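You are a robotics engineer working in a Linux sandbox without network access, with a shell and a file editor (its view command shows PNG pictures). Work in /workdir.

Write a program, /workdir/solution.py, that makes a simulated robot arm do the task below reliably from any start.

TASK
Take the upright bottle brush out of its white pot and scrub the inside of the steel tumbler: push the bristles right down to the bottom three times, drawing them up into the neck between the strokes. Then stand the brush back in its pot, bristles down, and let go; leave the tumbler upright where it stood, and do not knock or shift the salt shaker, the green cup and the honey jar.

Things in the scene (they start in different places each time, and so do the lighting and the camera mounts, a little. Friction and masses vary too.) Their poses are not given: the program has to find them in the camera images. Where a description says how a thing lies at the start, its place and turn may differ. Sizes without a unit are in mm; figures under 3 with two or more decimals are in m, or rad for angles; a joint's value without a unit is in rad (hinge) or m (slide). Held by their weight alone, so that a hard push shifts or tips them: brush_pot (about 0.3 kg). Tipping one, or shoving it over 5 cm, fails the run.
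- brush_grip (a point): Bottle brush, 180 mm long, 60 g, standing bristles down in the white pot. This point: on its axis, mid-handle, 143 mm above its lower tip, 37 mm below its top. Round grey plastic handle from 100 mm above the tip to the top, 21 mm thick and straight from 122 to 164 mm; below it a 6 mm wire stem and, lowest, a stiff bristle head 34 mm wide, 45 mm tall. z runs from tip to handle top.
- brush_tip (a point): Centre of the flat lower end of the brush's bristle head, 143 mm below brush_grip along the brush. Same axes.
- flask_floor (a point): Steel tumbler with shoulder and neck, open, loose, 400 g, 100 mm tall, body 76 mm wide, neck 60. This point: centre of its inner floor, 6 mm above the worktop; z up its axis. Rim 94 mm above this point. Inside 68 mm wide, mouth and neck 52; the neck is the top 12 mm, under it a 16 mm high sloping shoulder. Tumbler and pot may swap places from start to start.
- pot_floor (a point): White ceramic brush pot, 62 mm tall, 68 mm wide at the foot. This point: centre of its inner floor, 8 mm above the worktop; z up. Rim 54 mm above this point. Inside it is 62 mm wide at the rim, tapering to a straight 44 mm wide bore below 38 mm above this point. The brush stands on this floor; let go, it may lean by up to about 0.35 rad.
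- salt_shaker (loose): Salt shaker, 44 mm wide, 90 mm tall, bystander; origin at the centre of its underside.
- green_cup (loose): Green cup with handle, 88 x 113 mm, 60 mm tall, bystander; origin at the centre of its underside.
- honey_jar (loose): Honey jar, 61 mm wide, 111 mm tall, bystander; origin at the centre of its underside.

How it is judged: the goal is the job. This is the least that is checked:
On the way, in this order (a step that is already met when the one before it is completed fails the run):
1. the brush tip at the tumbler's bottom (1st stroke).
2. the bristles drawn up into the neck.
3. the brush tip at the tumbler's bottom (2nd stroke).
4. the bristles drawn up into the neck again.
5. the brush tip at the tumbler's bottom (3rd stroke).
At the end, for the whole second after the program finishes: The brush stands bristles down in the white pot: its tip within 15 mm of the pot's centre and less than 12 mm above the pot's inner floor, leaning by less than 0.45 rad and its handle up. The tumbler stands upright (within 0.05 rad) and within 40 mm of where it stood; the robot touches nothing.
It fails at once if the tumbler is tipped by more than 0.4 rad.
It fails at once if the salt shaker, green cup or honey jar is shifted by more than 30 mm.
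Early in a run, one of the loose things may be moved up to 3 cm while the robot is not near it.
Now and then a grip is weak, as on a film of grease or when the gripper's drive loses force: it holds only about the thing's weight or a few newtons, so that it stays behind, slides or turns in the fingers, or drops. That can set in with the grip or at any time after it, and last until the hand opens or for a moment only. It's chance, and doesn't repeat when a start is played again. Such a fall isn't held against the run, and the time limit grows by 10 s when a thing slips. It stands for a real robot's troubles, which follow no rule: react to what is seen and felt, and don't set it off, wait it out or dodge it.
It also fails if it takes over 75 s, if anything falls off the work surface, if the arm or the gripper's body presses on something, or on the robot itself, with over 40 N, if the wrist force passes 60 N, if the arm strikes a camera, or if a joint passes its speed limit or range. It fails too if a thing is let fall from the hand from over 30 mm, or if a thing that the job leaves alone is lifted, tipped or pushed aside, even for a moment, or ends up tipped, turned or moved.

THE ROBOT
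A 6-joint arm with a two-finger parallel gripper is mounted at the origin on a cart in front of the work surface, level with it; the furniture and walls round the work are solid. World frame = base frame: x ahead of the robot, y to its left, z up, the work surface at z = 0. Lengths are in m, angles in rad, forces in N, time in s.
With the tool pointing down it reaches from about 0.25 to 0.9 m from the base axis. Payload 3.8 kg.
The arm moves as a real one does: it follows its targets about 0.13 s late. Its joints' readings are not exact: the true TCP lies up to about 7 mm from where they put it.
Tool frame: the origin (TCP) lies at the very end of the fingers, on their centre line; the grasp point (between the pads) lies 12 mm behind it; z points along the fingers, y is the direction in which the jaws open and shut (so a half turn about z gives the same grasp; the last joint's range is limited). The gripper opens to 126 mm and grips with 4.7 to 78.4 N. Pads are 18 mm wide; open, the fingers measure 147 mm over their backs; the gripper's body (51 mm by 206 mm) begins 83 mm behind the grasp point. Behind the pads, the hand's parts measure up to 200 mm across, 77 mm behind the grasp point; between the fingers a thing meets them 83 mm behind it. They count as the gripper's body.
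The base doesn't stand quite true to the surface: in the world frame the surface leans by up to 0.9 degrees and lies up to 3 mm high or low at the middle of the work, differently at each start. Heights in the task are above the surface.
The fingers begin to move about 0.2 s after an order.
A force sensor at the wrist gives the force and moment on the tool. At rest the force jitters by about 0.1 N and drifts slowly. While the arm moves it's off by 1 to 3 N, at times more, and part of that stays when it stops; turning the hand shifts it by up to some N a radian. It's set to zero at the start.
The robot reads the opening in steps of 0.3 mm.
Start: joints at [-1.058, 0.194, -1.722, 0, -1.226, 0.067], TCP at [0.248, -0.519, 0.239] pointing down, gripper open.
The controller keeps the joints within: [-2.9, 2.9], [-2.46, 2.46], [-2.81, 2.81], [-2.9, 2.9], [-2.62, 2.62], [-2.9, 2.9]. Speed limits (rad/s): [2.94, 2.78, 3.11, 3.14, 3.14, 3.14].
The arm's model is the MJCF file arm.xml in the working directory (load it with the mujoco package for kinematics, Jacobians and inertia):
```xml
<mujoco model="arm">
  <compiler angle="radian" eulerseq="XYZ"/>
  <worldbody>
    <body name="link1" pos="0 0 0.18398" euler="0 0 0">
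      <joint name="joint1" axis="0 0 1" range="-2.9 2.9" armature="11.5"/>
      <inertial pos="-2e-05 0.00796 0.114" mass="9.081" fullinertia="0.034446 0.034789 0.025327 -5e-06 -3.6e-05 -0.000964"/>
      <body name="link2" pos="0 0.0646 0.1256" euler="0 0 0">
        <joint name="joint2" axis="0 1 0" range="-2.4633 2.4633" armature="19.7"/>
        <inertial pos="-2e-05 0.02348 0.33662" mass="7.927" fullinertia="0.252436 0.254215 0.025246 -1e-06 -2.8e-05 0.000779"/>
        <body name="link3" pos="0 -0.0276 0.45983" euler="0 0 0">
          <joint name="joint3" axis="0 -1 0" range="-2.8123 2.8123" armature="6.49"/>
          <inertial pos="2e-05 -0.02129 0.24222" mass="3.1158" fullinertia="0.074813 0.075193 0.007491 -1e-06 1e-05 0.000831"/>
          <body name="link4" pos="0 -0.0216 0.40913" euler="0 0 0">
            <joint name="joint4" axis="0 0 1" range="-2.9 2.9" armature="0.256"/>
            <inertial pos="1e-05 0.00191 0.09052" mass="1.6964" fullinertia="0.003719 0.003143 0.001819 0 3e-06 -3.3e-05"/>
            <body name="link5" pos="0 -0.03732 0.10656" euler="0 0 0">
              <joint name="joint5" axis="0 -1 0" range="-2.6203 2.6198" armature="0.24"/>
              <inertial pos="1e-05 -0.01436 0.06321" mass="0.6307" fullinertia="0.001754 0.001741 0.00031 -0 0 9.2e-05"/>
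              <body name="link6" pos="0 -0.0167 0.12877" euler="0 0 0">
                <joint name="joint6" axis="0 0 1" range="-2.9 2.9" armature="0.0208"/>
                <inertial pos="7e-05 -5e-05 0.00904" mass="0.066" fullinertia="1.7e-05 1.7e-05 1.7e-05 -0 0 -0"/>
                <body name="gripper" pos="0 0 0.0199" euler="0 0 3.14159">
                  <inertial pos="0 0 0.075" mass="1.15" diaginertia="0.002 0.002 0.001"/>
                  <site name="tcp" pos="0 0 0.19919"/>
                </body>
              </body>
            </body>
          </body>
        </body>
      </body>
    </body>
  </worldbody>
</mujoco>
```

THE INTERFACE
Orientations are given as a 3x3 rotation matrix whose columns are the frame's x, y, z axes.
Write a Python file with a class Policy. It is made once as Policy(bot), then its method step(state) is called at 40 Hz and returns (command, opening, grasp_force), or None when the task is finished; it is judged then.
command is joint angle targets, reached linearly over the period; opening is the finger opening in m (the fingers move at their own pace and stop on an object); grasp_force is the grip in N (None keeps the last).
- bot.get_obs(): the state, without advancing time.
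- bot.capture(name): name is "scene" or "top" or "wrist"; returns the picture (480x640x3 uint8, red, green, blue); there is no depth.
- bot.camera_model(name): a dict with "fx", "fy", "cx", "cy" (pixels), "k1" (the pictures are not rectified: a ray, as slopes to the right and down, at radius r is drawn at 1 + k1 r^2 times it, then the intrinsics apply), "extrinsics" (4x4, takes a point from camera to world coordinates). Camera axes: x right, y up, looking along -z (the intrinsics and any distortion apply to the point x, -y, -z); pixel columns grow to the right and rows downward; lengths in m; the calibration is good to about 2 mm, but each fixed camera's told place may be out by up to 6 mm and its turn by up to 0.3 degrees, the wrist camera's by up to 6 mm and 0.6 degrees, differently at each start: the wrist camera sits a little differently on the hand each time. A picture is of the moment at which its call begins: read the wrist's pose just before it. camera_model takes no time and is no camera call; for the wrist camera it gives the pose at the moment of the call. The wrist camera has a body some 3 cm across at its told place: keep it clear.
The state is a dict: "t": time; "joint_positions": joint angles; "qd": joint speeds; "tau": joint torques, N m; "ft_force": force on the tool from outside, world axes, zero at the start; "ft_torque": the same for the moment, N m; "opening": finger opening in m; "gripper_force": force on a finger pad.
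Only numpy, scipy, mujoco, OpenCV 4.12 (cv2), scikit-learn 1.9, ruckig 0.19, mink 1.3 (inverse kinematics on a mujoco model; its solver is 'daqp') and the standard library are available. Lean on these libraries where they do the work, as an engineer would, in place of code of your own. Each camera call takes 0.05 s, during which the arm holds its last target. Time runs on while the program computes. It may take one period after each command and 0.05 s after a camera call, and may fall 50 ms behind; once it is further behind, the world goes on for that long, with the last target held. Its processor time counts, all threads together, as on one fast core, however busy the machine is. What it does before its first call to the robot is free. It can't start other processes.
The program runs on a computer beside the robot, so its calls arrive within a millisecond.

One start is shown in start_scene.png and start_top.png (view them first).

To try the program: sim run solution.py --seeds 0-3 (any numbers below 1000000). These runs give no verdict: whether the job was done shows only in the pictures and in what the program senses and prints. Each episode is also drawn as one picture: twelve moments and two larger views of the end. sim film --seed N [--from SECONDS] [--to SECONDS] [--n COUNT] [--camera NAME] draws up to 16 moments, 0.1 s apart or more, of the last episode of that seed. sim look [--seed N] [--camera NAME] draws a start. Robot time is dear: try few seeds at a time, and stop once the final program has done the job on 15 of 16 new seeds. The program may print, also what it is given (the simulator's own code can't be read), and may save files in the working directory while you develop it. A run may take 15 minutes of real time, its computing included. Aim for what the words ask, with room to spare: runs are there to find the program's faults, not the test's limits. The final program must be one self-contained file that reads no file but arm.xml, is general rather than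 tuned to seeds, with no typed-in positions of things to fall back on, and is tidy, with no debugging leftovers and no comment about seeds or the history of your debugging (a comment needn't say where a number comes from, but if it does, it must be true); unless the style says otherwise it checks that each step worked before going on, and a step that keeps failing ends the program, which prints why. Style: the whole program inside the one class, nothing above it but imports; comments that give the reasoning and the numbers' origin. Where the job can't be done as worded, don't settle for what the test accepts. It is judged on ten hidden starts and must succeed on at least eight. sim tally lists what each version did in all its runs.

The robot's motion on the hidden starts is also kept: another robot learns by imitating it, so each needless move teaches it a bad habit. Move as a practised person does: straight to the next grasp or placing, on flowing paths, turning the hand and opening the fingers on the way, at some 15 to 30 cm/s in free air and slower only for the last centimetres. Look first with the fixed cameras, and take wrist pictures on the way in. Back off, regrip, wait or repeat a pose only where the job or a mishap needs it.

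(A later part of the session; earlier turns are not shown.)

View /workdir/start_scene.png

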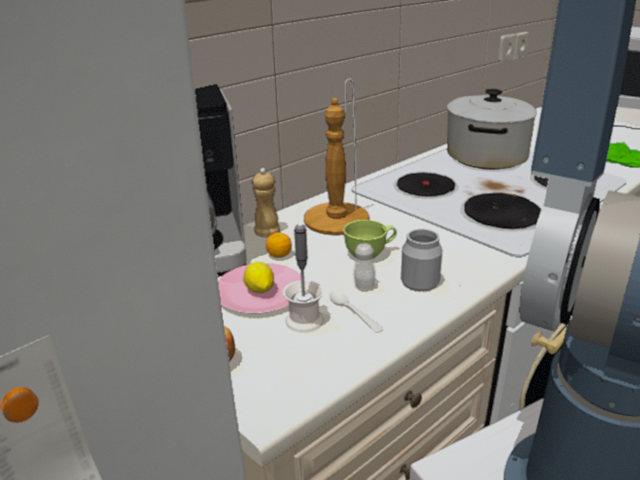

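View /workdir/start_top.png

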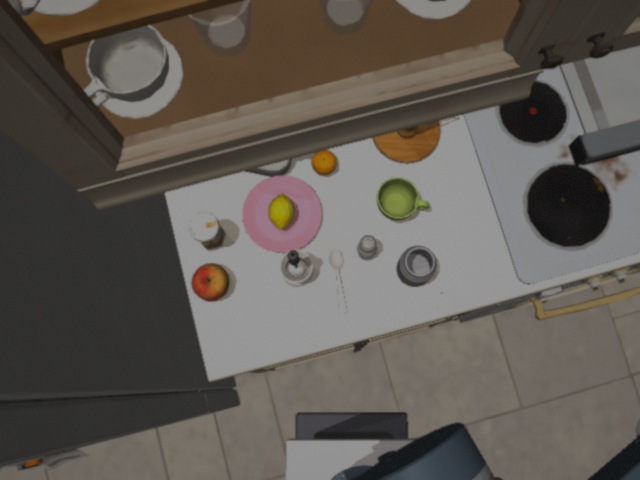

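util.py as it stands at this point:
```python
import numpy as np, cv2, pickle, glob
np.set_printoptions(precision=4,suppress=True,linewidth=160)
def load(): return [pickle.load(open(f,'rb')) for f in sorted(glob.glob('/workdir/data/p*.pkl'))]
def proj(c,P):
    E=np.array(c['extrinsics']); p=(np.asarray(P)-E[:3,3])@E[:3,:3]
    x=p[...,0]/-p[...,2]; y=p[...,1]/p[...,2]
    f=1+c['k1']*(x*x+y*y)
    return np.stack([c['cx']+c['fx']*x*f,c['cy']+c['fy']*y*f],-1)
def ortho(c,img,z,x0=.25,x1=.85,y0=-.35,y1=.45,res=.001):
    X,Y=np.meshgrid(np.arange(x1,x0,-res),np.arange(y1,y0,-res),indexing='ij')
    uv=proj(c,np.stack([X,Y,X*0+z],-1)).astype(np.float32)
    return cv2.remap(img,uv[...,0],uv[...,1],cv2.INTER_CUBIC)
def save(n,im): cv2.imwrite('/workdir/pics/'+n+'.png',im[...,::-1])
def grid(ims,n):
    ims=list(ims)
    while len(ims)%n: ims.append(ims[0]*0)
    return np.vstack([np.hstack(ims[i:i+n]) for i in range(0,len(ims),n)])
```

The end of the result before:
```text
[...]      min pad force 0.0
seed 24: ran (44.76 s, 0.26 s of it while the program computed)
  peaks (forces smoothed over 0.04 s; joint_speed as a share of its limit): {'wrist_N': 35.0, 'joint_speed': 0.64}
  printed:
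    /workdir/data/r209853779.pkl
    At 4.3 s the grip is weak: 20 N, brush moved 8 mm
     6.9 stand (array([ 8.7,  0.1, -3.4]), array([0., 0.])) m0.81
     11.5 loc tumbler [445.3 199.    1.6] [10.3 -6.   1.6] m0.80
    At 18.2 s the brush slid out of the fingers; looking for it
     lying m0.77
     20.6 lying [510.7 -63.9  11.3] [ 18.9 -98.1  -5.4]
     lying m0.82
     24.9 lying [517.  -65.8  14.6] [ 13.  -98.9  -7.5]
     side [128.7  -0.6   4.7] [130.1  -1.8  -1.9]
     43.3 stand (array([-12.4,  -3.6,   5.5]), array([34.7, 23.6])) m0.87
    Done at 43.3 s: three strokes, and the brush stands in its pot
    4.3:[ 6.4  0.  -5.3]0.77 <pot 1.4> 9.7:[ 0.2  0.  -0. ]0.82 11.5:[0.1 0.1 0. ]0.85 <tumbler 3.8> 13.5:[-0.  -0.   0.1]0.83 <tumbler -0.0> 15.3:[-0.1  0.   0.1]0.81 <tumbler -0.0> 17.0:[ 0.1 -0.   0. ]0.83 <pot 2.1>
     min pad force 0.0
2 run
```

```bash
cd /workdir; cat > show2.py <<'E'
from util import *
import sys
ims=[]
for a in sys.argv[1:]:
    f,idx=a.split(':');p,l=pickle.load(open('data/r%s.pkl'%f,'rb'));print([(i,round(x[0]['t'],1),int(x[1]['fx'])) for i,x in enumerate(p)])
    for i in map(int,idx.split(',')):
        x=p[i];I=cv2.resize((255*(x[2]/255.)**.65).astype(np.uint8),None,fx=2,fy=2)
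        for k,P in enumerate(x[5]):
            for q in P:cv2.circle(I,tuple((q*2+.5).round().astype(int).tolist()),1,(0,255,0) if k==len(x[5])-1 else (255,0,0),-1)
        I=I[100:780,400:880].copy() if x[1]['fx']<500 else I[200:880,400:880].copy();cv2.putText(I,'%s %d t%.1f'%(f[-4:],i,x[0]['t']),(5,25),0,.8,(255,0,0),2);ims.append(I)
save('a',grid(ims,4))
E
python show2.py 9966240835:9,11,12,13,14,15,16,17 209853779:3,4,5,6; cp pics/a.png pics/b.png;  python show2.py 9966240835:18,19,20,21 9965410932:-1 210598382:-1 9966480037:-1 209853779:-1; python -c "
from util import *
for f in('9966480037','9966645216'):
    p,l=pickle.load(open('data/r%s.pkl'%f,'rb'));l=np.array(l);print(l[l[:,12].argmax(),[0,7,8,9,10,11,12]])"
```

View /workdir/pics/b.png

View /workdir/pics/a.png

```text
[(0, 0.1, 409), (1, 0.1, 680), (2, 0.1, 595), (3, 2.1, 409), (4, 2.5, 409), (5, 4.3, 409), (6, 4.8, 409), (7, 8.9, 680), (8, 12.8, 409), (9, 19.4, 409), (10, 24.1, 595), (11, 28.6, 409), (12, 28.6, 595), (13, 30.6, 409), (14, 32.4, 409), (15, 34.1, 409), (16, 36.2, 409), (17, 36.3, 595), (18, 40.5, 409), (19, 40.5, 595), (20, 42.4, 409), (21, 43.9, 409), (22, 46.0, 409), (23, 48.4, 409), (24, 50.1, 409), (25, 51.8, 409), (26, 53.0, 409), (27, 55.4, 409)]
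[(0, 0.1, 409), (1, 0.1, 680), (2, 0.1, 595), (3, 2.1, 409), (4, 3.9, 409), (5, 4.4, 409), (6, 7.0, 409), (7, 8.8, 409), (8, 9.7, 409), (9, 11.5, 409), (10, 13.6, 409), (11, 15.3, 409), (12, 17.1, 409), (13, 20.7, 680), (14, 24.9, 409), (15, 31.8, 409), (16, 38.8, 595), (17, 43.4, 409), (18, 43.4, 595)]
[(0, 0.1, 409), (1, 0.1, 680), (2, 0.1, 595), (3, 2.1, 409), (4, 2.5, 409), (5, 4.3, 409), (6, 4.8, 409), (7, 8.9, 680), (8, 12.8, 409), (9, 19.4, 409), (10, 24.1, 595), (11, 28.6, 409), (12, 28.6, 595), (13, 30.6, 409), (14, 32.4, 409), (15, 34.1, 409), (16, 36.2, 409), (17, 36.3, 595), (18, 40.5, 409), (19, 40.5, 595), (20, 42.4, 409), (21, 43.9, 409), (22, 46.0, 409), (23, 48.4, 409), (24, 50.1, 409), (25, 51.8, 409), (26, 53.0, 409), (27, 55.4, 409)]
[(0, 0.1, 409), (1, 0.1, 680), (2, 0.1, 595), (3, 2.1, 409), (4, 3.5, 409), (5, 4.0, 409), (6, 7.8, 680)]
[(0, 0.1, 409), (1, 0.1, 680), (2, 0.1, 595), (3, 3.0, 409), (4, 4.4, 409), (5, 4.9, 409), (6, 6.8, 409), (7, 8.9, 409), (8, 10.7, 409), (9, 12.4, 409), (10, 16.6, 680)]
[(0, 0.1, 409), (1, 0.1, 680), (2, 0.1, 595), (3, 2.1, 409), (4, 3.5, 409), (5, 4.0, 409), (6, 7.9, 680), (7, 11.7, 409)]
[(0, 0.1, 409), (1, 0.1, 680), (2, 0.1, 595), (3, 2.1, 409), (4, 3.9, 409), (5, 4.4, 409), (6, 7.0, 409), (7, 8.8, 409), (8, 9.7, 409), (9, 11.5, 409), (10, 13.6, 409), (11, 15.3, 409), (12, 17.1, 409), (13, 20.7, 680), (14, 24.9, 409), (15, 31.8, 409), (16, 38.8, 595), (17, 43.4, 409), (18, 43.4, 595)]
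[17.05    0.5456  0.0783  0.0213  0.7142  1.1409 24.9601]
[18.1667  0.5332 -0.0687  0.0254 -1.1392  1.8192 33.9769]
```

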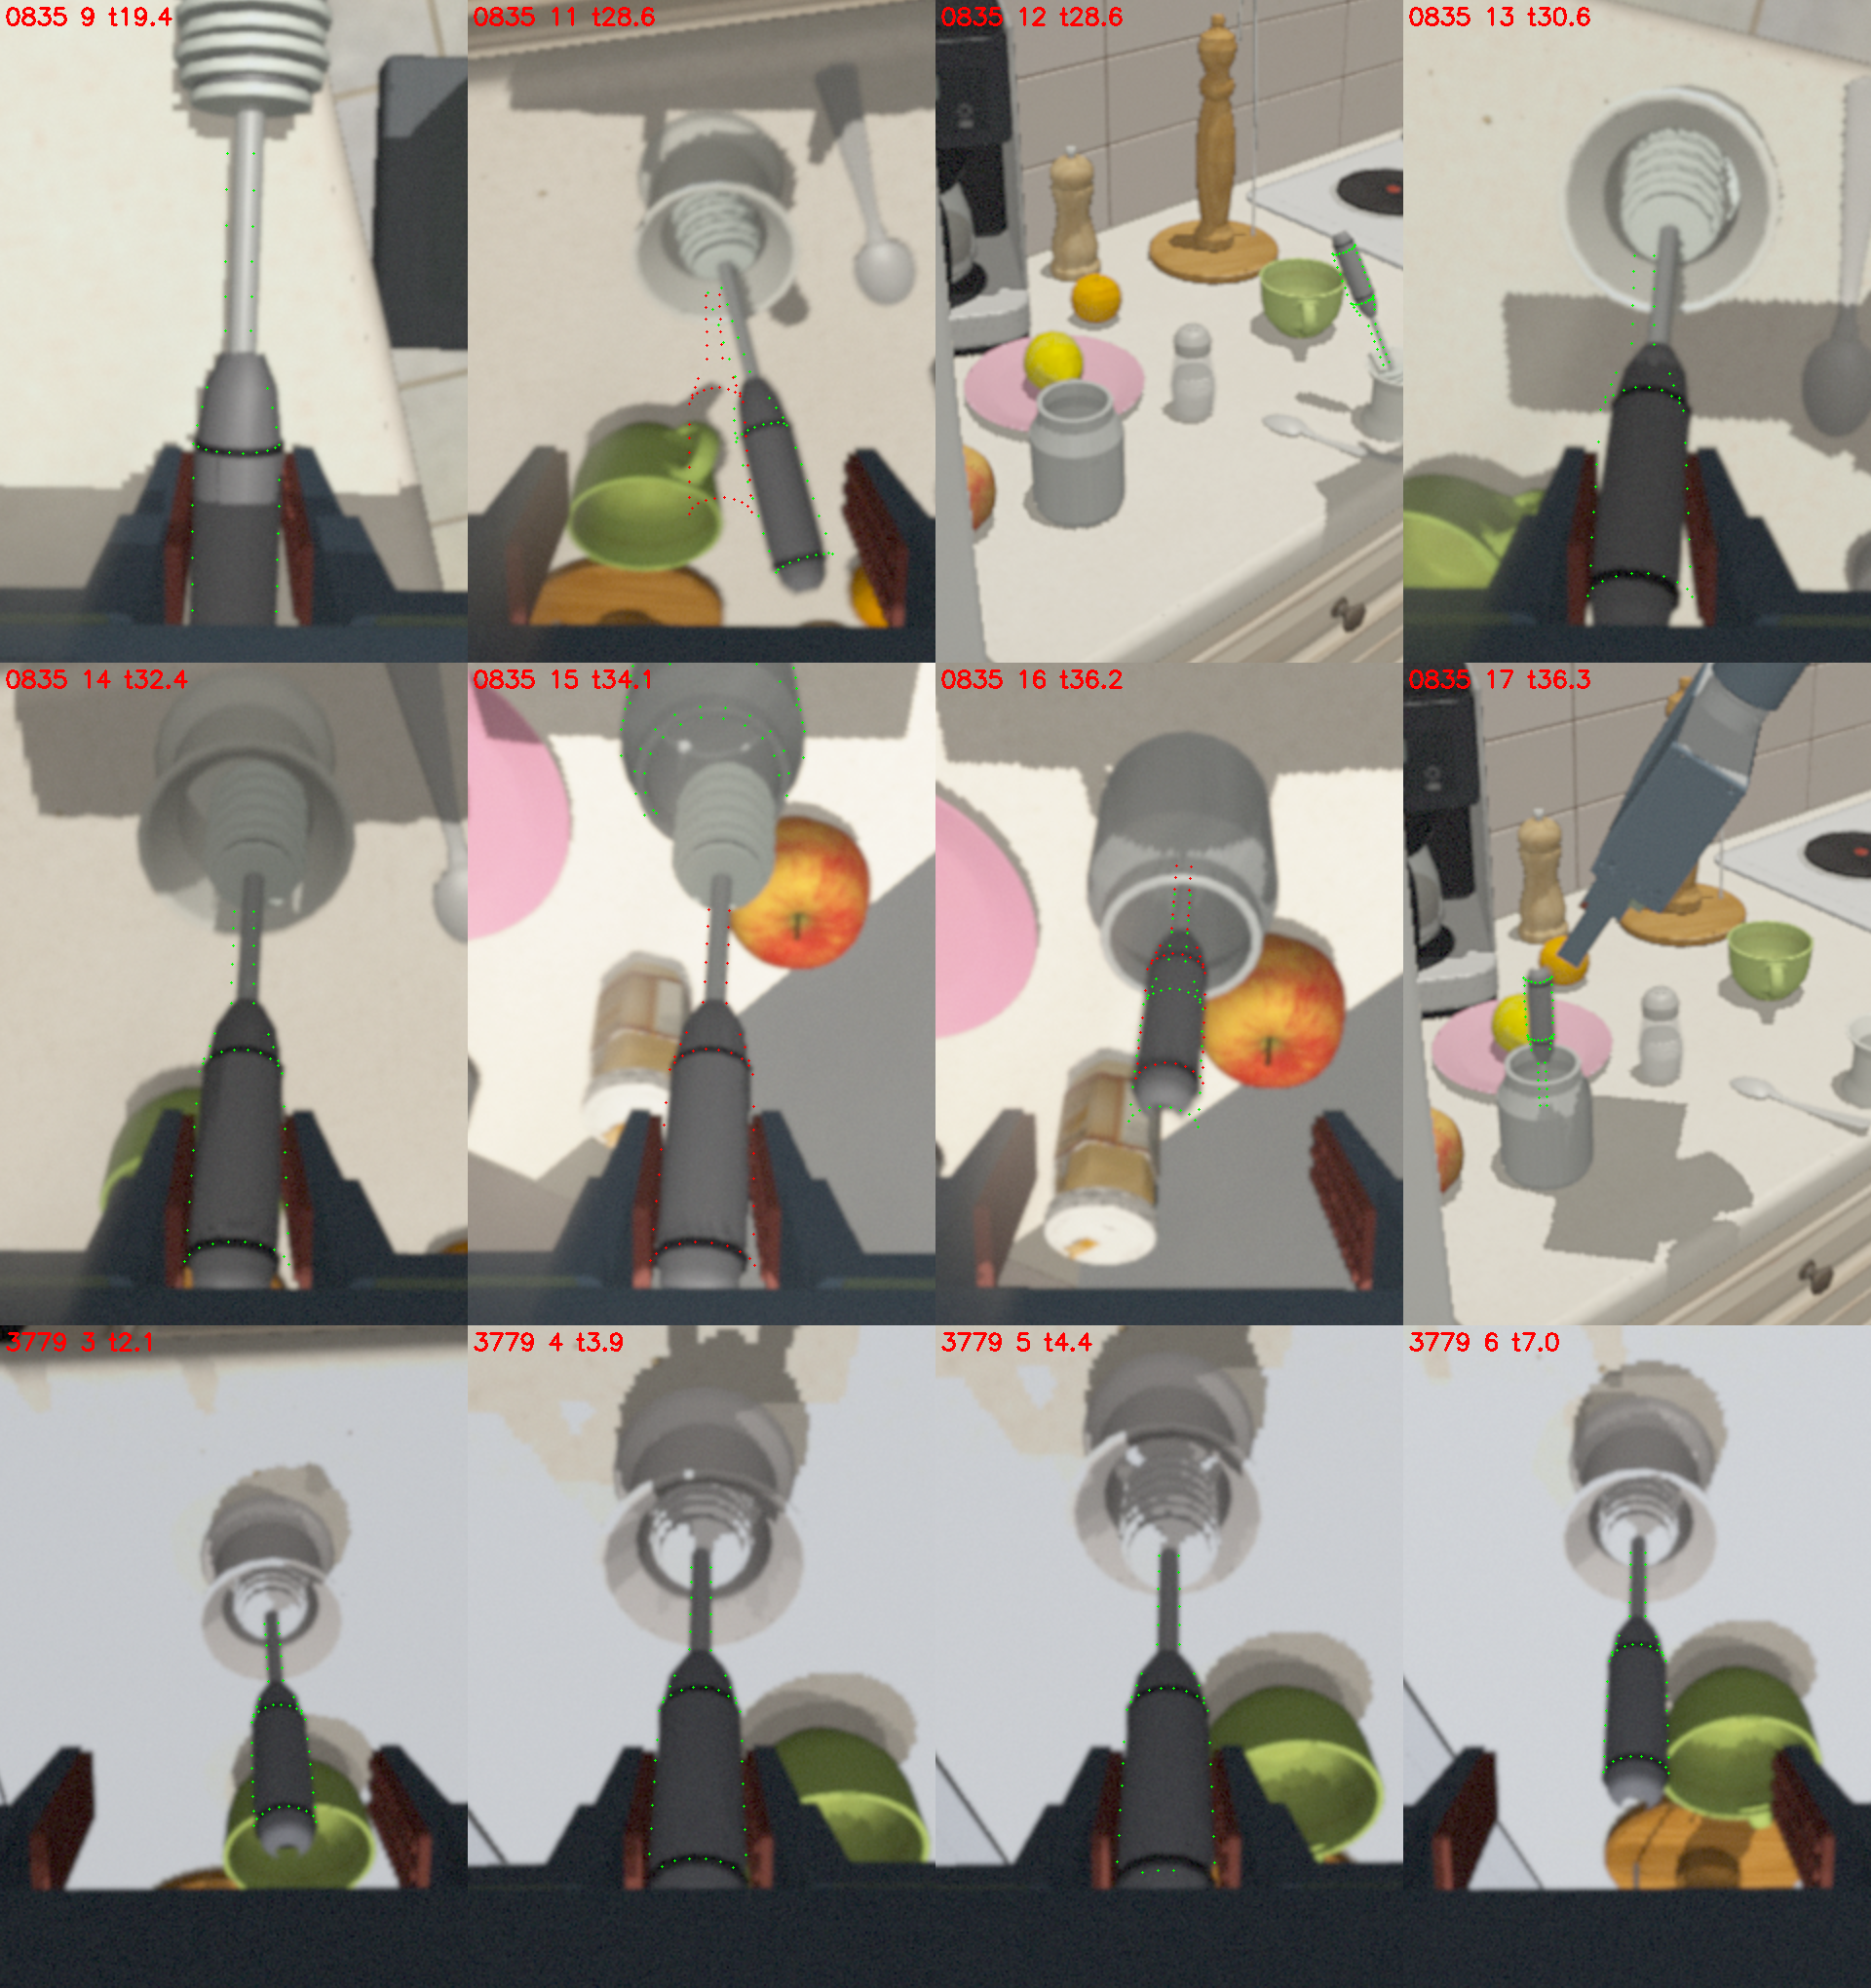

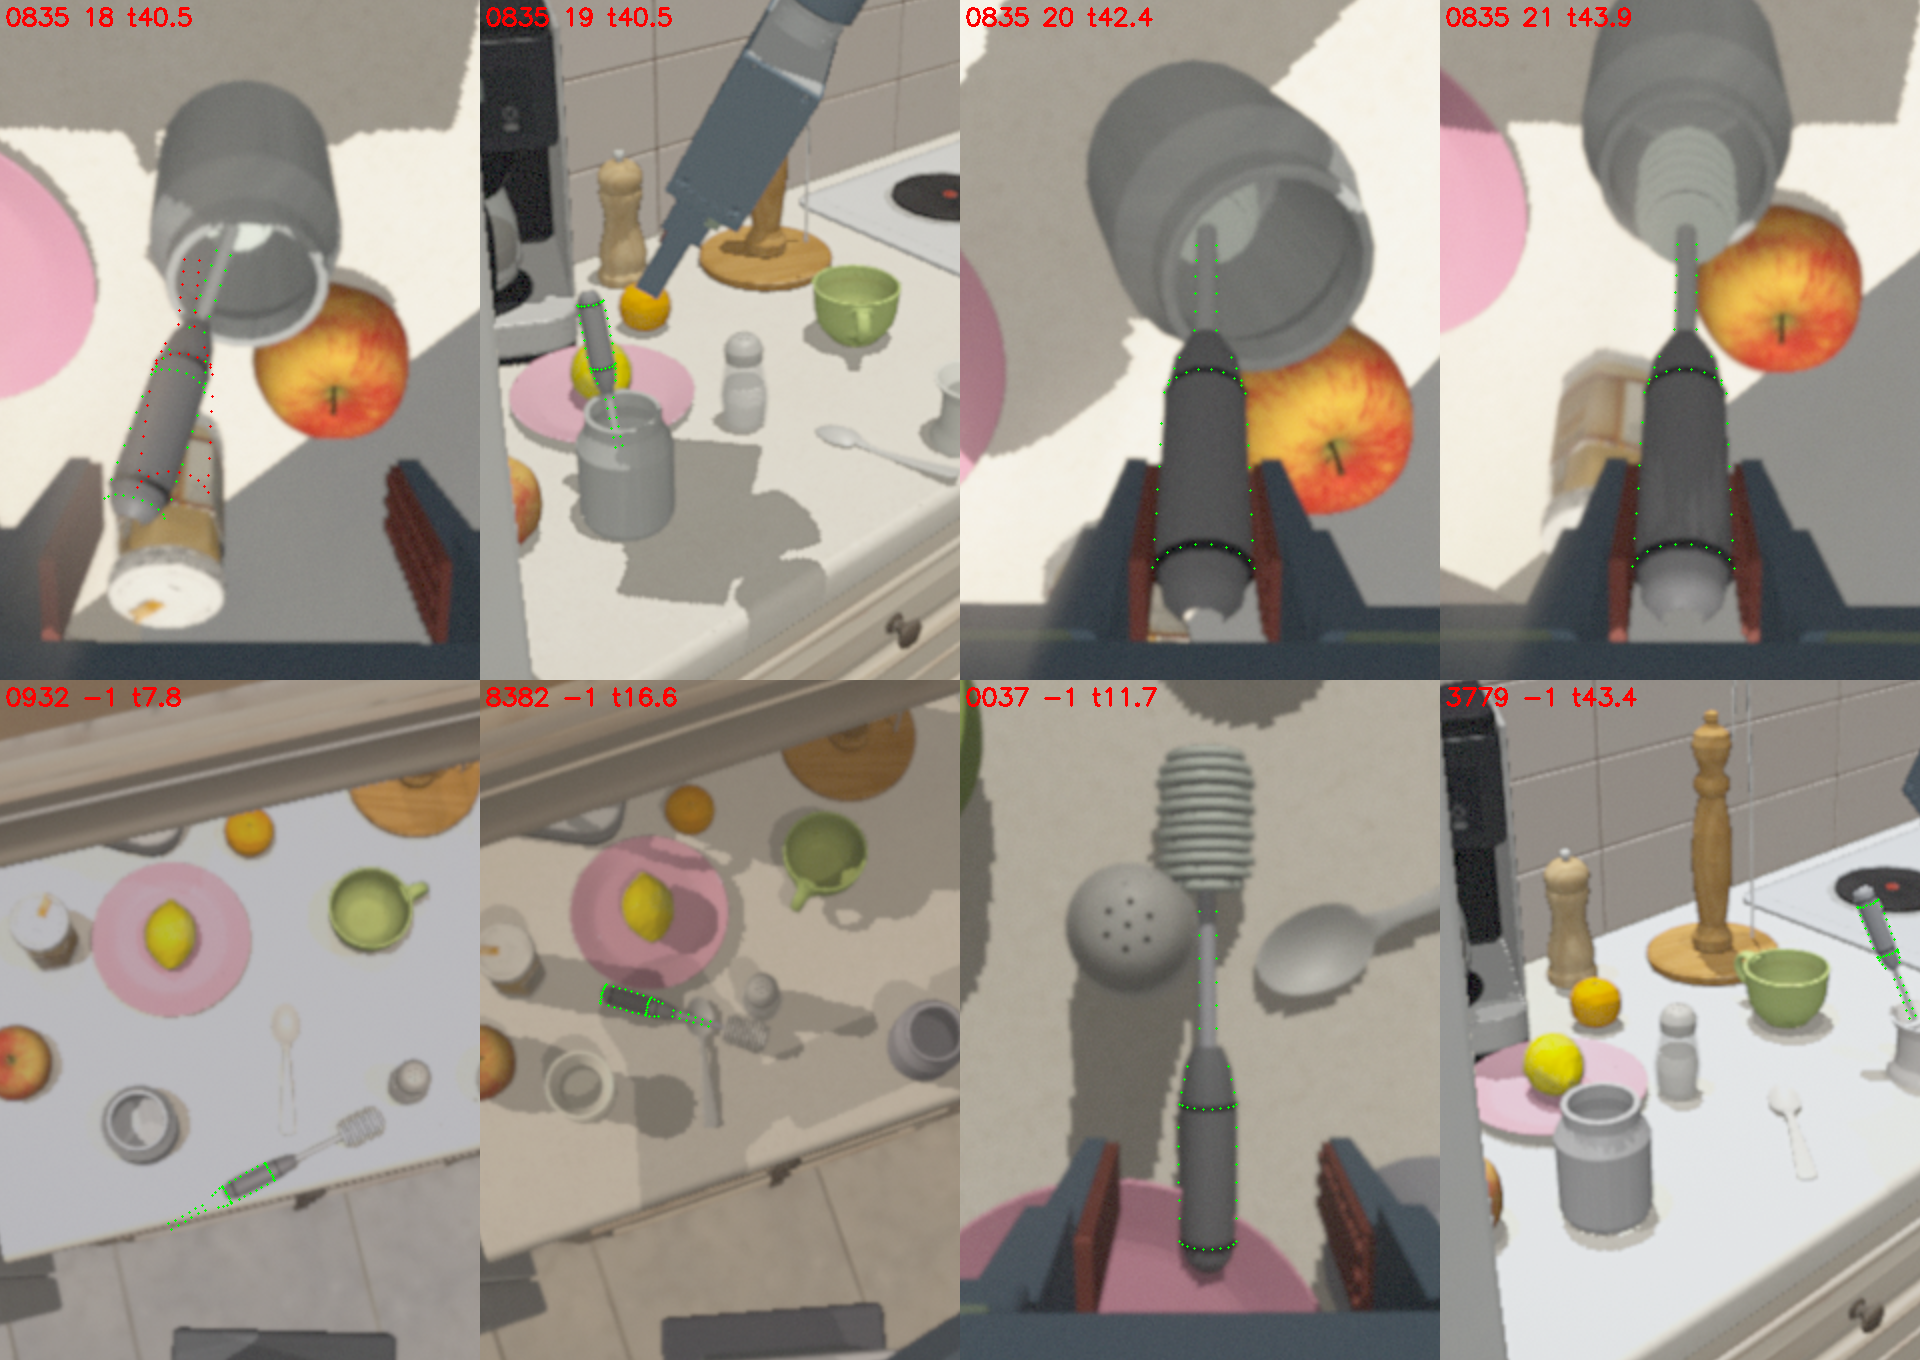

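```bash
cd /workdir; python -c "
from util import *
p,l=pickle.load(open('data/r9966240835.pkl','rb'));l=np.array(l);l[:,[1,2,3,7,8,9,13]]*=1e3
print(l[(l[:,0]>34.2)&(l[:,0]<35.5)][::2,[0,1,2,3,7,8,9,10,11,12,13]].round(1))"; sed -n 95,345p solution.py
```

```text
[[ 34.2 457.2 220.1 251.9 457.  220.9 265.9   0.5   0.5  -0.5  20.2]
 [ 34.3 458.5 219.3 245.2 458.6 221.  264.3  -0.1   0.7   0.2  20.2]
 [ 34.3 459.3 218.8 236.9 459.8 220.7 260.9   0.   -0.    1.   20.2]
 [ 34.4 459.5 218.6 228.  460.6 220.  255.5   0.2  -0.7  -0.1  20.2]
 [ 34.4 459.5 218.6 219.  461.  219.5 248.5   0.4  -0.2  -0.   20.2]
 [ 34.5 459.5 218.6 210.  461.1 219.1 240.4   0.1   0.1  -0.2  20.2]
 [ 34.5 459.5 218.6 201.  461.  219.  231.5   0.4   0.6  -0.   20.2]
 [ 34.6 459.5 218.6 192.  460.8 219.1 222.4   0.5   0.8  -0.8  20.2]
 [ 34.6 459.5 218.6 183.  460.7 219.5 213.2  -0.6   0.8  -0.5  20.2]
 [ 34.7 459.5 218.6 174.  460.5 219.9 204.1  -0.6   1.1  -0.7  20.2]
 [ 34.7 459.5 218.6 165.1 460.4 220.4 195.   -0.4  -0.1  -0.8  20.2]
 [ 34.8 459.5 218.6 157.3 460.1 221.  186.    0.3  -0.9  -0.6  20.2]
 [ 34.8 459.5 218.6 151.2 459.9 221.6 177.1  -0.4  -0.   -0.5  20.2]
 [ 34.9 459.5 218.6 147.4 459.4 222.  168.3   1.1   1.2  -2.2  20.2]
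 [ 34.9 459.5 218.6 145.5 458.9 222.1 160.2   1.3   0.7  -2.7  20.2]
 [ 35.  459.5 218.6 144.7 458.4 221.9 153.6  -0.2   0.2  -1.6  20.2]
 [ 35.  459.5 218.6 148.  460.4 222.3 151.    1.    2.4  41.5  20.5]
 [ 35.1 459.5 218.6 151.4 462.6 222.3 150.1   1.6   1.6  41.9  20.5]
 [ 35.1 459.5 218.6 151.4 463.  222.2 150.1   0.2   1.5  37.7  20.5]
 [ 35.2 459.5 218.6 151.4 463.  222.2 150.3   0.4   1.3  24.8  20.5]
 [ 35.2 459.5 218.6 151.4 462.1 222.1 150.1  -0.1   0.4  -0.5  22.2]
 [ 35.3 459.5 218.6 151.4 461.1 222.1 150.    0.5   0.6   0.7  29.6]
 [ 35.3 459.5 218.6 151.5 460.6 221.8 149.7   0.7  -0.1   0.2  39.3]
 [ 35.4 459.2 218.1 152.3 460.  221.6 149.5   0.2   0.4  -0.8  50.4]
 [ 35.4 458.3 217.1 154.5 459.8 221.1 149.7   0.3  -0.2  -0.6  59.5]
 [ 35.5 456.9 215.2 158.3 459.6 220.5 150.4   0.5   0.2  -0.6  63.2]]
        self.state = state
        try:
            next(self.job)
        except StopIteration:
            return None
        except self.Stuck as reason:
            print(f"Stopped after {self.strokes} strokes: {reason}")
            return None
        self.clock += self.DT
        q = self._ik(self._target(self.clock), self.q)
        # 2 rad/s is safely under every joint's speed limit.
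        self.q = self.q + (q - self.q) / max(1.0, np.abs(q - self.q).max() / (2.0 * self.DT))
        return self.q, self.opening, self.FORCE

    # ------------------------------------------------------------------ the job

    def _job(self):
        self.q = np.array(self.state["joint_positions"], float)
        tcp, R = self._fk(self.q)
        self.goal = self.home = np.r_[tcp, self._angles(R, tcp)]
        self._calibrate_wrist()
        self._survey()
        brush = yield from self._approach()
        # One grasp does the job. After a slip the brush is stood in a vessel and taken afresh.
        for _ in range(7):
            try:
                if brush:
                    yield from self._grasp(*brush)
                    yield from self._scrub()
                else:
                    yield from self._fetch()
                yield from self._release()
            except self.Dropped as reason:
                print(f"At {self.state['t']:.1f} s {reason}; looking for it")
                self.held, self.opening = None, self.OPEN
                self._halt(0.25)
            brush = yield from self._find_brush()
            if brush and self.strokes == 3 and self.vessel is self.pot:
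                print(f"Done at {self.state['t']:.1f} s: three strokes, and the brush stands in its pot")
                return
        raise self.Stuck("the brush keeps slipping")

    def _scrub(self):
        """Go on with the job until the brush stands on the pot's floor, or on any after a slip."""
        while True:
            if self.strokes == 3:
                yield from self._carry(self.pot)
            elif self.vessel is self.pot:
                yield from self._carry(self.tumbler)
            else:
                yield from self._draw_up()
            yield from self._press()
            if self.vessel is self.tumbler and self.raised:
                self.strokes, self.raised = min(self.strokes + 1, 3), False
            if self.slipped or self.vessel is self.pot:
                return

    def _approach(self):
        """Head for the brush, correcting the aim with a wrist picture on the way in."""
        self._move(self._standoff(self._grip_pose(self._floor(self.pot), self.UP)), self.SPEED)
        # Pictures smear at full speed, so the first is taken as the hand slows.
        for ahead in (0.33, -0.1):
            yield from self._run(ahead)
            view = yield from self._look()
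            # The dark handle is a surer mark than the white pot. They may have been moved by 3 cm.
            tip, match = self._upright(view, self.brush_shape, self._floor(self.pot), 0.045, self.GRIP_AT)
            if match > 0.55:
                self.pot.base = tip - self.pot.floor * self.UP
                return tip, self.UPRIGHT
        return (yield from self._find_brush())

    def _grasp(self, tip, frame):
        pose = self._grip_pose(tip, frame[:, 2])
        # A small correction merges into the way down; a large one must be nearly done before it.
        large = np.linalg.norm(self._standoff(pose) - self.goal) > 0.03
        self._move(self._standoff(pose), self.SPEED, 0.35 if large else 0.2)
        if large:
            yield from self._run(0.3)
        self._move(pose, self.NEAR_SPEED, 0.35)
        # The fingers start 0.2 s late, so they meet the handle just as the arm comes to rest.
        yield from self._run(0.0)
        yield from self._close(tip, frame, self._standoff(pose))
        self.pot.doubt, self.tumbler.doubt = 0.003, 0.005
        if self.vessel is self.pot and not self.pot.sure:
            # Where the brush stood, in the arm's own readings, is the best aim for putting it back.
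            self.pot.base, self.pot.sure = self._tip() - self.pot.floor * self.UP, True
        # A brush that leaned or stood aside is first set straight, or it would catch under the neck.
        floor = self._floor(self.vessel)
        if frame[2, 2] < np.cos(0.1) or np.linalg.norm((tip - floor)[:2]) > 0.006:
            self._move(self._hold_pose(floor + 0.01 * self.UP), 0.1, 0.35)
            yield from self._run(0.2)

    def _close(self, tip, frame, way_out):
        """Close the fingers on the brush and measure how it sits in them; back out if they miss."""
        width, self.opening, widths = self.opening, 0.0, []
        for _ in range(50):
            yield
            widths.append(self.state["opening"])
            if widths[-1] < 0.03 and len(widths) > 3 and widths[-4] - widths[-1] < 0.0005:
                break
        if not 0.017 < widths[-1] < 0.025:
            self.opening = width
            yield from self._wait(0.5)
            self._move(way_out, self.NEAR_SPEED, 0.35)
            yield from self._run(0.0)
            raise self.Dropped("the fingers missed the brush")
        self.held = self._brush_as_grasped(self._wrist_view(), tip, frame)
        self.grasped, self.slipped = self.held[0], False

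    def _carry(self, to):
        """Lift the brush out and take it over the other vessel, unless it slips on the way up."""
        start = self.vessel
        self._move(self._hold_pose(start.base + self.CARRY_HEIGHT * self.UP), self.NEAR_SPEED, 0.35)
        while self._tip(planned=True)[2] < start.base[2] + start.rim - 0.01:
            yield from self._tick()
        self._check_grip((yield from self._look()))
        if self.slipped:
            self._halt(0.2)
            yield from self._run(0.0)
            return
        yield from self._deliver(to)

    def _deliver(self, to):
        """Take the brush over a vessel's mouth and line it up."""
        self._move(self._hold_pose(to.base + self.CARRY_HEIGHT * self.UP), self.SPEED)
        yield from self._run(0.35)
        self.vessel, self.raised = to, to is self.tumbler
        # Curve down to just over the mouth. The hand is slow there, so the picture is sharp.
        over = (to.rim + 0.026) * self.UP
        self._move(self._hold_pose(to.base + over), self.NEAR_SPEED, 0.3)
        for ahead in (0.33, 0.05, -0.3, -0.6):
            yield from self._run(ahead)
            view, aim = (yield from self._look()), self.goal
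            self._check_grip(view)
            if self._locate(to, view):
                self._move(self._hold_pose(to.base + over), self.SPEED, 0.17)
                # A small correction is over before the tip is at the rim; a large one is checked again.
                if np.linalg.norm((self.goal - aim)[:2]) < 0.016:
                    return
        raise self.Stuck(f"can't line the brush up with the {to.name}")

    def _draw_up(self):
        floor = self._floor(self.tumbler)
        self._move(self._hold_pose(floor + self.NECK_HEIGHT * self.UP), self.NEAR_SPEED, 0.3)
        yield from self._run(0.08)
        self._check_grip((yield from self._look()))
        # The picture is taken at the turning point, while the lagging arm is still rising.
        self.raised = self._tip()[2] - floor[2] > self.NECK_HEIGHT - 0.016

    def _press(self):
        """Push the brush down until its tip is on the vessel's floor."""
        vessel = self.vessel
        for _ in range(4):
            floor = self._floor(vessel)
            # A quick move whose slowing down runs into a creep through the floor's height.
            ramp = 0.3
            above = vessel.doubt + self.CREEP * ramp / 2
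            self._move(self._hold_pose(floor + above * self.UP), self.NEAR_SPEED, ramp)
            creeping, forces, felt = False, [], False
            while not felt and (not creeping or self._time_left() > -0.15):
                if not creeping and self._time_left() <= ramp:
                    self._move(self._hold_pose(floor - 0.006 * self.UP), self.CREEP, ramp)
                    creeping = True
                yield from self._tick()
                forces.append(self.state["ft_force"][2])
                height = self._tip()[2] - floor[2]
                felt = forces[-1] - np.median(forces) > (self.TOUCH if height < 0.012 else 2 * self.TOUCH)
            if felt:
                self._ease_off(0.0)
                if height < 0.012:
                    vessel.base[2] += height
                    vessel.doubt = 0.0
                    return
                print(f"At {self.state['t']:.1f} s the brush caught {height * 1000:.0f} mm above the floor")
                vessel.sure = False
                self._move(self.goal + [0, 0, 0.015, 0, 0, 0], self.NEAR_SPEED, 0.2)
                yield from self._run(-0.3)
            view = self._wrist_view()
            self._check_grip(view)
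            # A weak grip lets the brush slide up before any force is felt; then the picture tells.
            height = self._tip()[2] - floor[2]
            if not felt and self.slipped and height < 0.005:
                return
            if not self._locate(vessel, view) or height < 0:
                vessel.base[2] = floor[2] - vessel.floor + min(height, 0.0)
        raise self.Stuck(f"the brush won't go down to the {vessel.name}'s floor")

    def _release(self):
        self.held, self.opening = None, self.OPEN
        for _ in range(60):
            yield
            if self.state["opening"] > 0.032:
                break
        else:
            raise self.Stuck("the fingers don't open")
        self._move(self._standoff(self.goal), self.NEAR_SPEED, 0.35)
        yield from self._run(-0.1)

    def _check_grip(self, view):
        """Update how the brush sits in the fingers, and note whether the grip is failing."""
        self.held = self._brush_in_hand(view)
        # Pictures of a brush at rest in the hand differ by up to 4 mm at the tip.
        moved, force = np.linalg.norm(self.held[0] - self.grasped), self.state["gripper_force"]
        if not self.slipped and (moved > 0.006 or force < 0.6 * self.FORCE):
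            print(f"At {self.state['t']:.1f} s the grip is weak: {force:.0f} N, brush moved {moved * 1000:.0f} mm")
            self.slipped = True

    def _find_brush(self):
        """Tip and frame of the brush, if it is in the vessel over which it was let go or lost."""
        if np.linalg.norm((self.goal[:3] - self.vessel.base)[:2]) > 0.11:
            return None
        lookout = self._standoff(self._grip_pose(self._floor(self.vessel), self.UP))
        if self._time_left() > 0 or np.linalg.norm((lookout - self.goal)[:3]) > 0.02:
            self._move(lookout, self.SPEED, 0.35)
            yield from self._run(-0.2)
        brush = self._standing_brush(self._wrist_view(), self.vessel)
        if not brush:
            yield from self._wait(0.7)   # it may still be rocking
            brush = self._standing_brush(self._wrist_view(), self.vessel)
        return brush

    def _fetch(self):
        """Pick a fallen brush off the worktop and stand it in the pot."""
        # From the start pose the arm hides nothing from the top camera.
        self._move(self.home, self.SPEED)
        yield from self._run(-0.1)
        tip, frame = self._lying_brush(self._fixed_view("top"))
        # The fingers open only a little and stay 12 cm up, over everything that stands about.
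        self.opening = 0.045
        pose = self._pick_pose(tip, frame[:, 2], 0.12)
        if self._room(pose) < 0:
            raise self.Stuck("the fallen brush lies too near the furniture to be picked up")
        # Large turns of the hand are made over the worktop's front edge, clear of the furniture.
        clear = np.array([0.35, -0.09, 0.29])
        for goal, ahead in ((np.r_[clear, pose[3:]], 0.3), (pose, -0.2)):
            self._move(goal, self.SPEED)
            yield from self._run(ahead)
        tip, frame = self._lying_brush(self._wrist_view(), tip, frame)
        above = self._pick_pose(tip, frame[:, 2], 0.12)
        self._move(above, self.NEAR_SPEED, 0.25)
        # Down until something is touched, slowly enough to keep that under 30 N.
        self._move(self._pick_pose(tip, frame[:, 2], tip[2] - 0.03), 0.02)
        rest = self.state["ft_force"]
        while self._time_left() > 0 and np.linalg.norm(self.state["ft_force"] - rest) < self.TOUCH:
            yield
        self._ease_off(0.001)
        yield from self._run(-0.1)
        if self.goal[2] > (tip + self.GRIP_AT * frame[:, 2])[2]:
            self._move(above, self.NEAR_SPEED, 0.35)
            yield from self._run(0.0)
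            raise self.Stuck("something stands in the way of the fallen brush")
```

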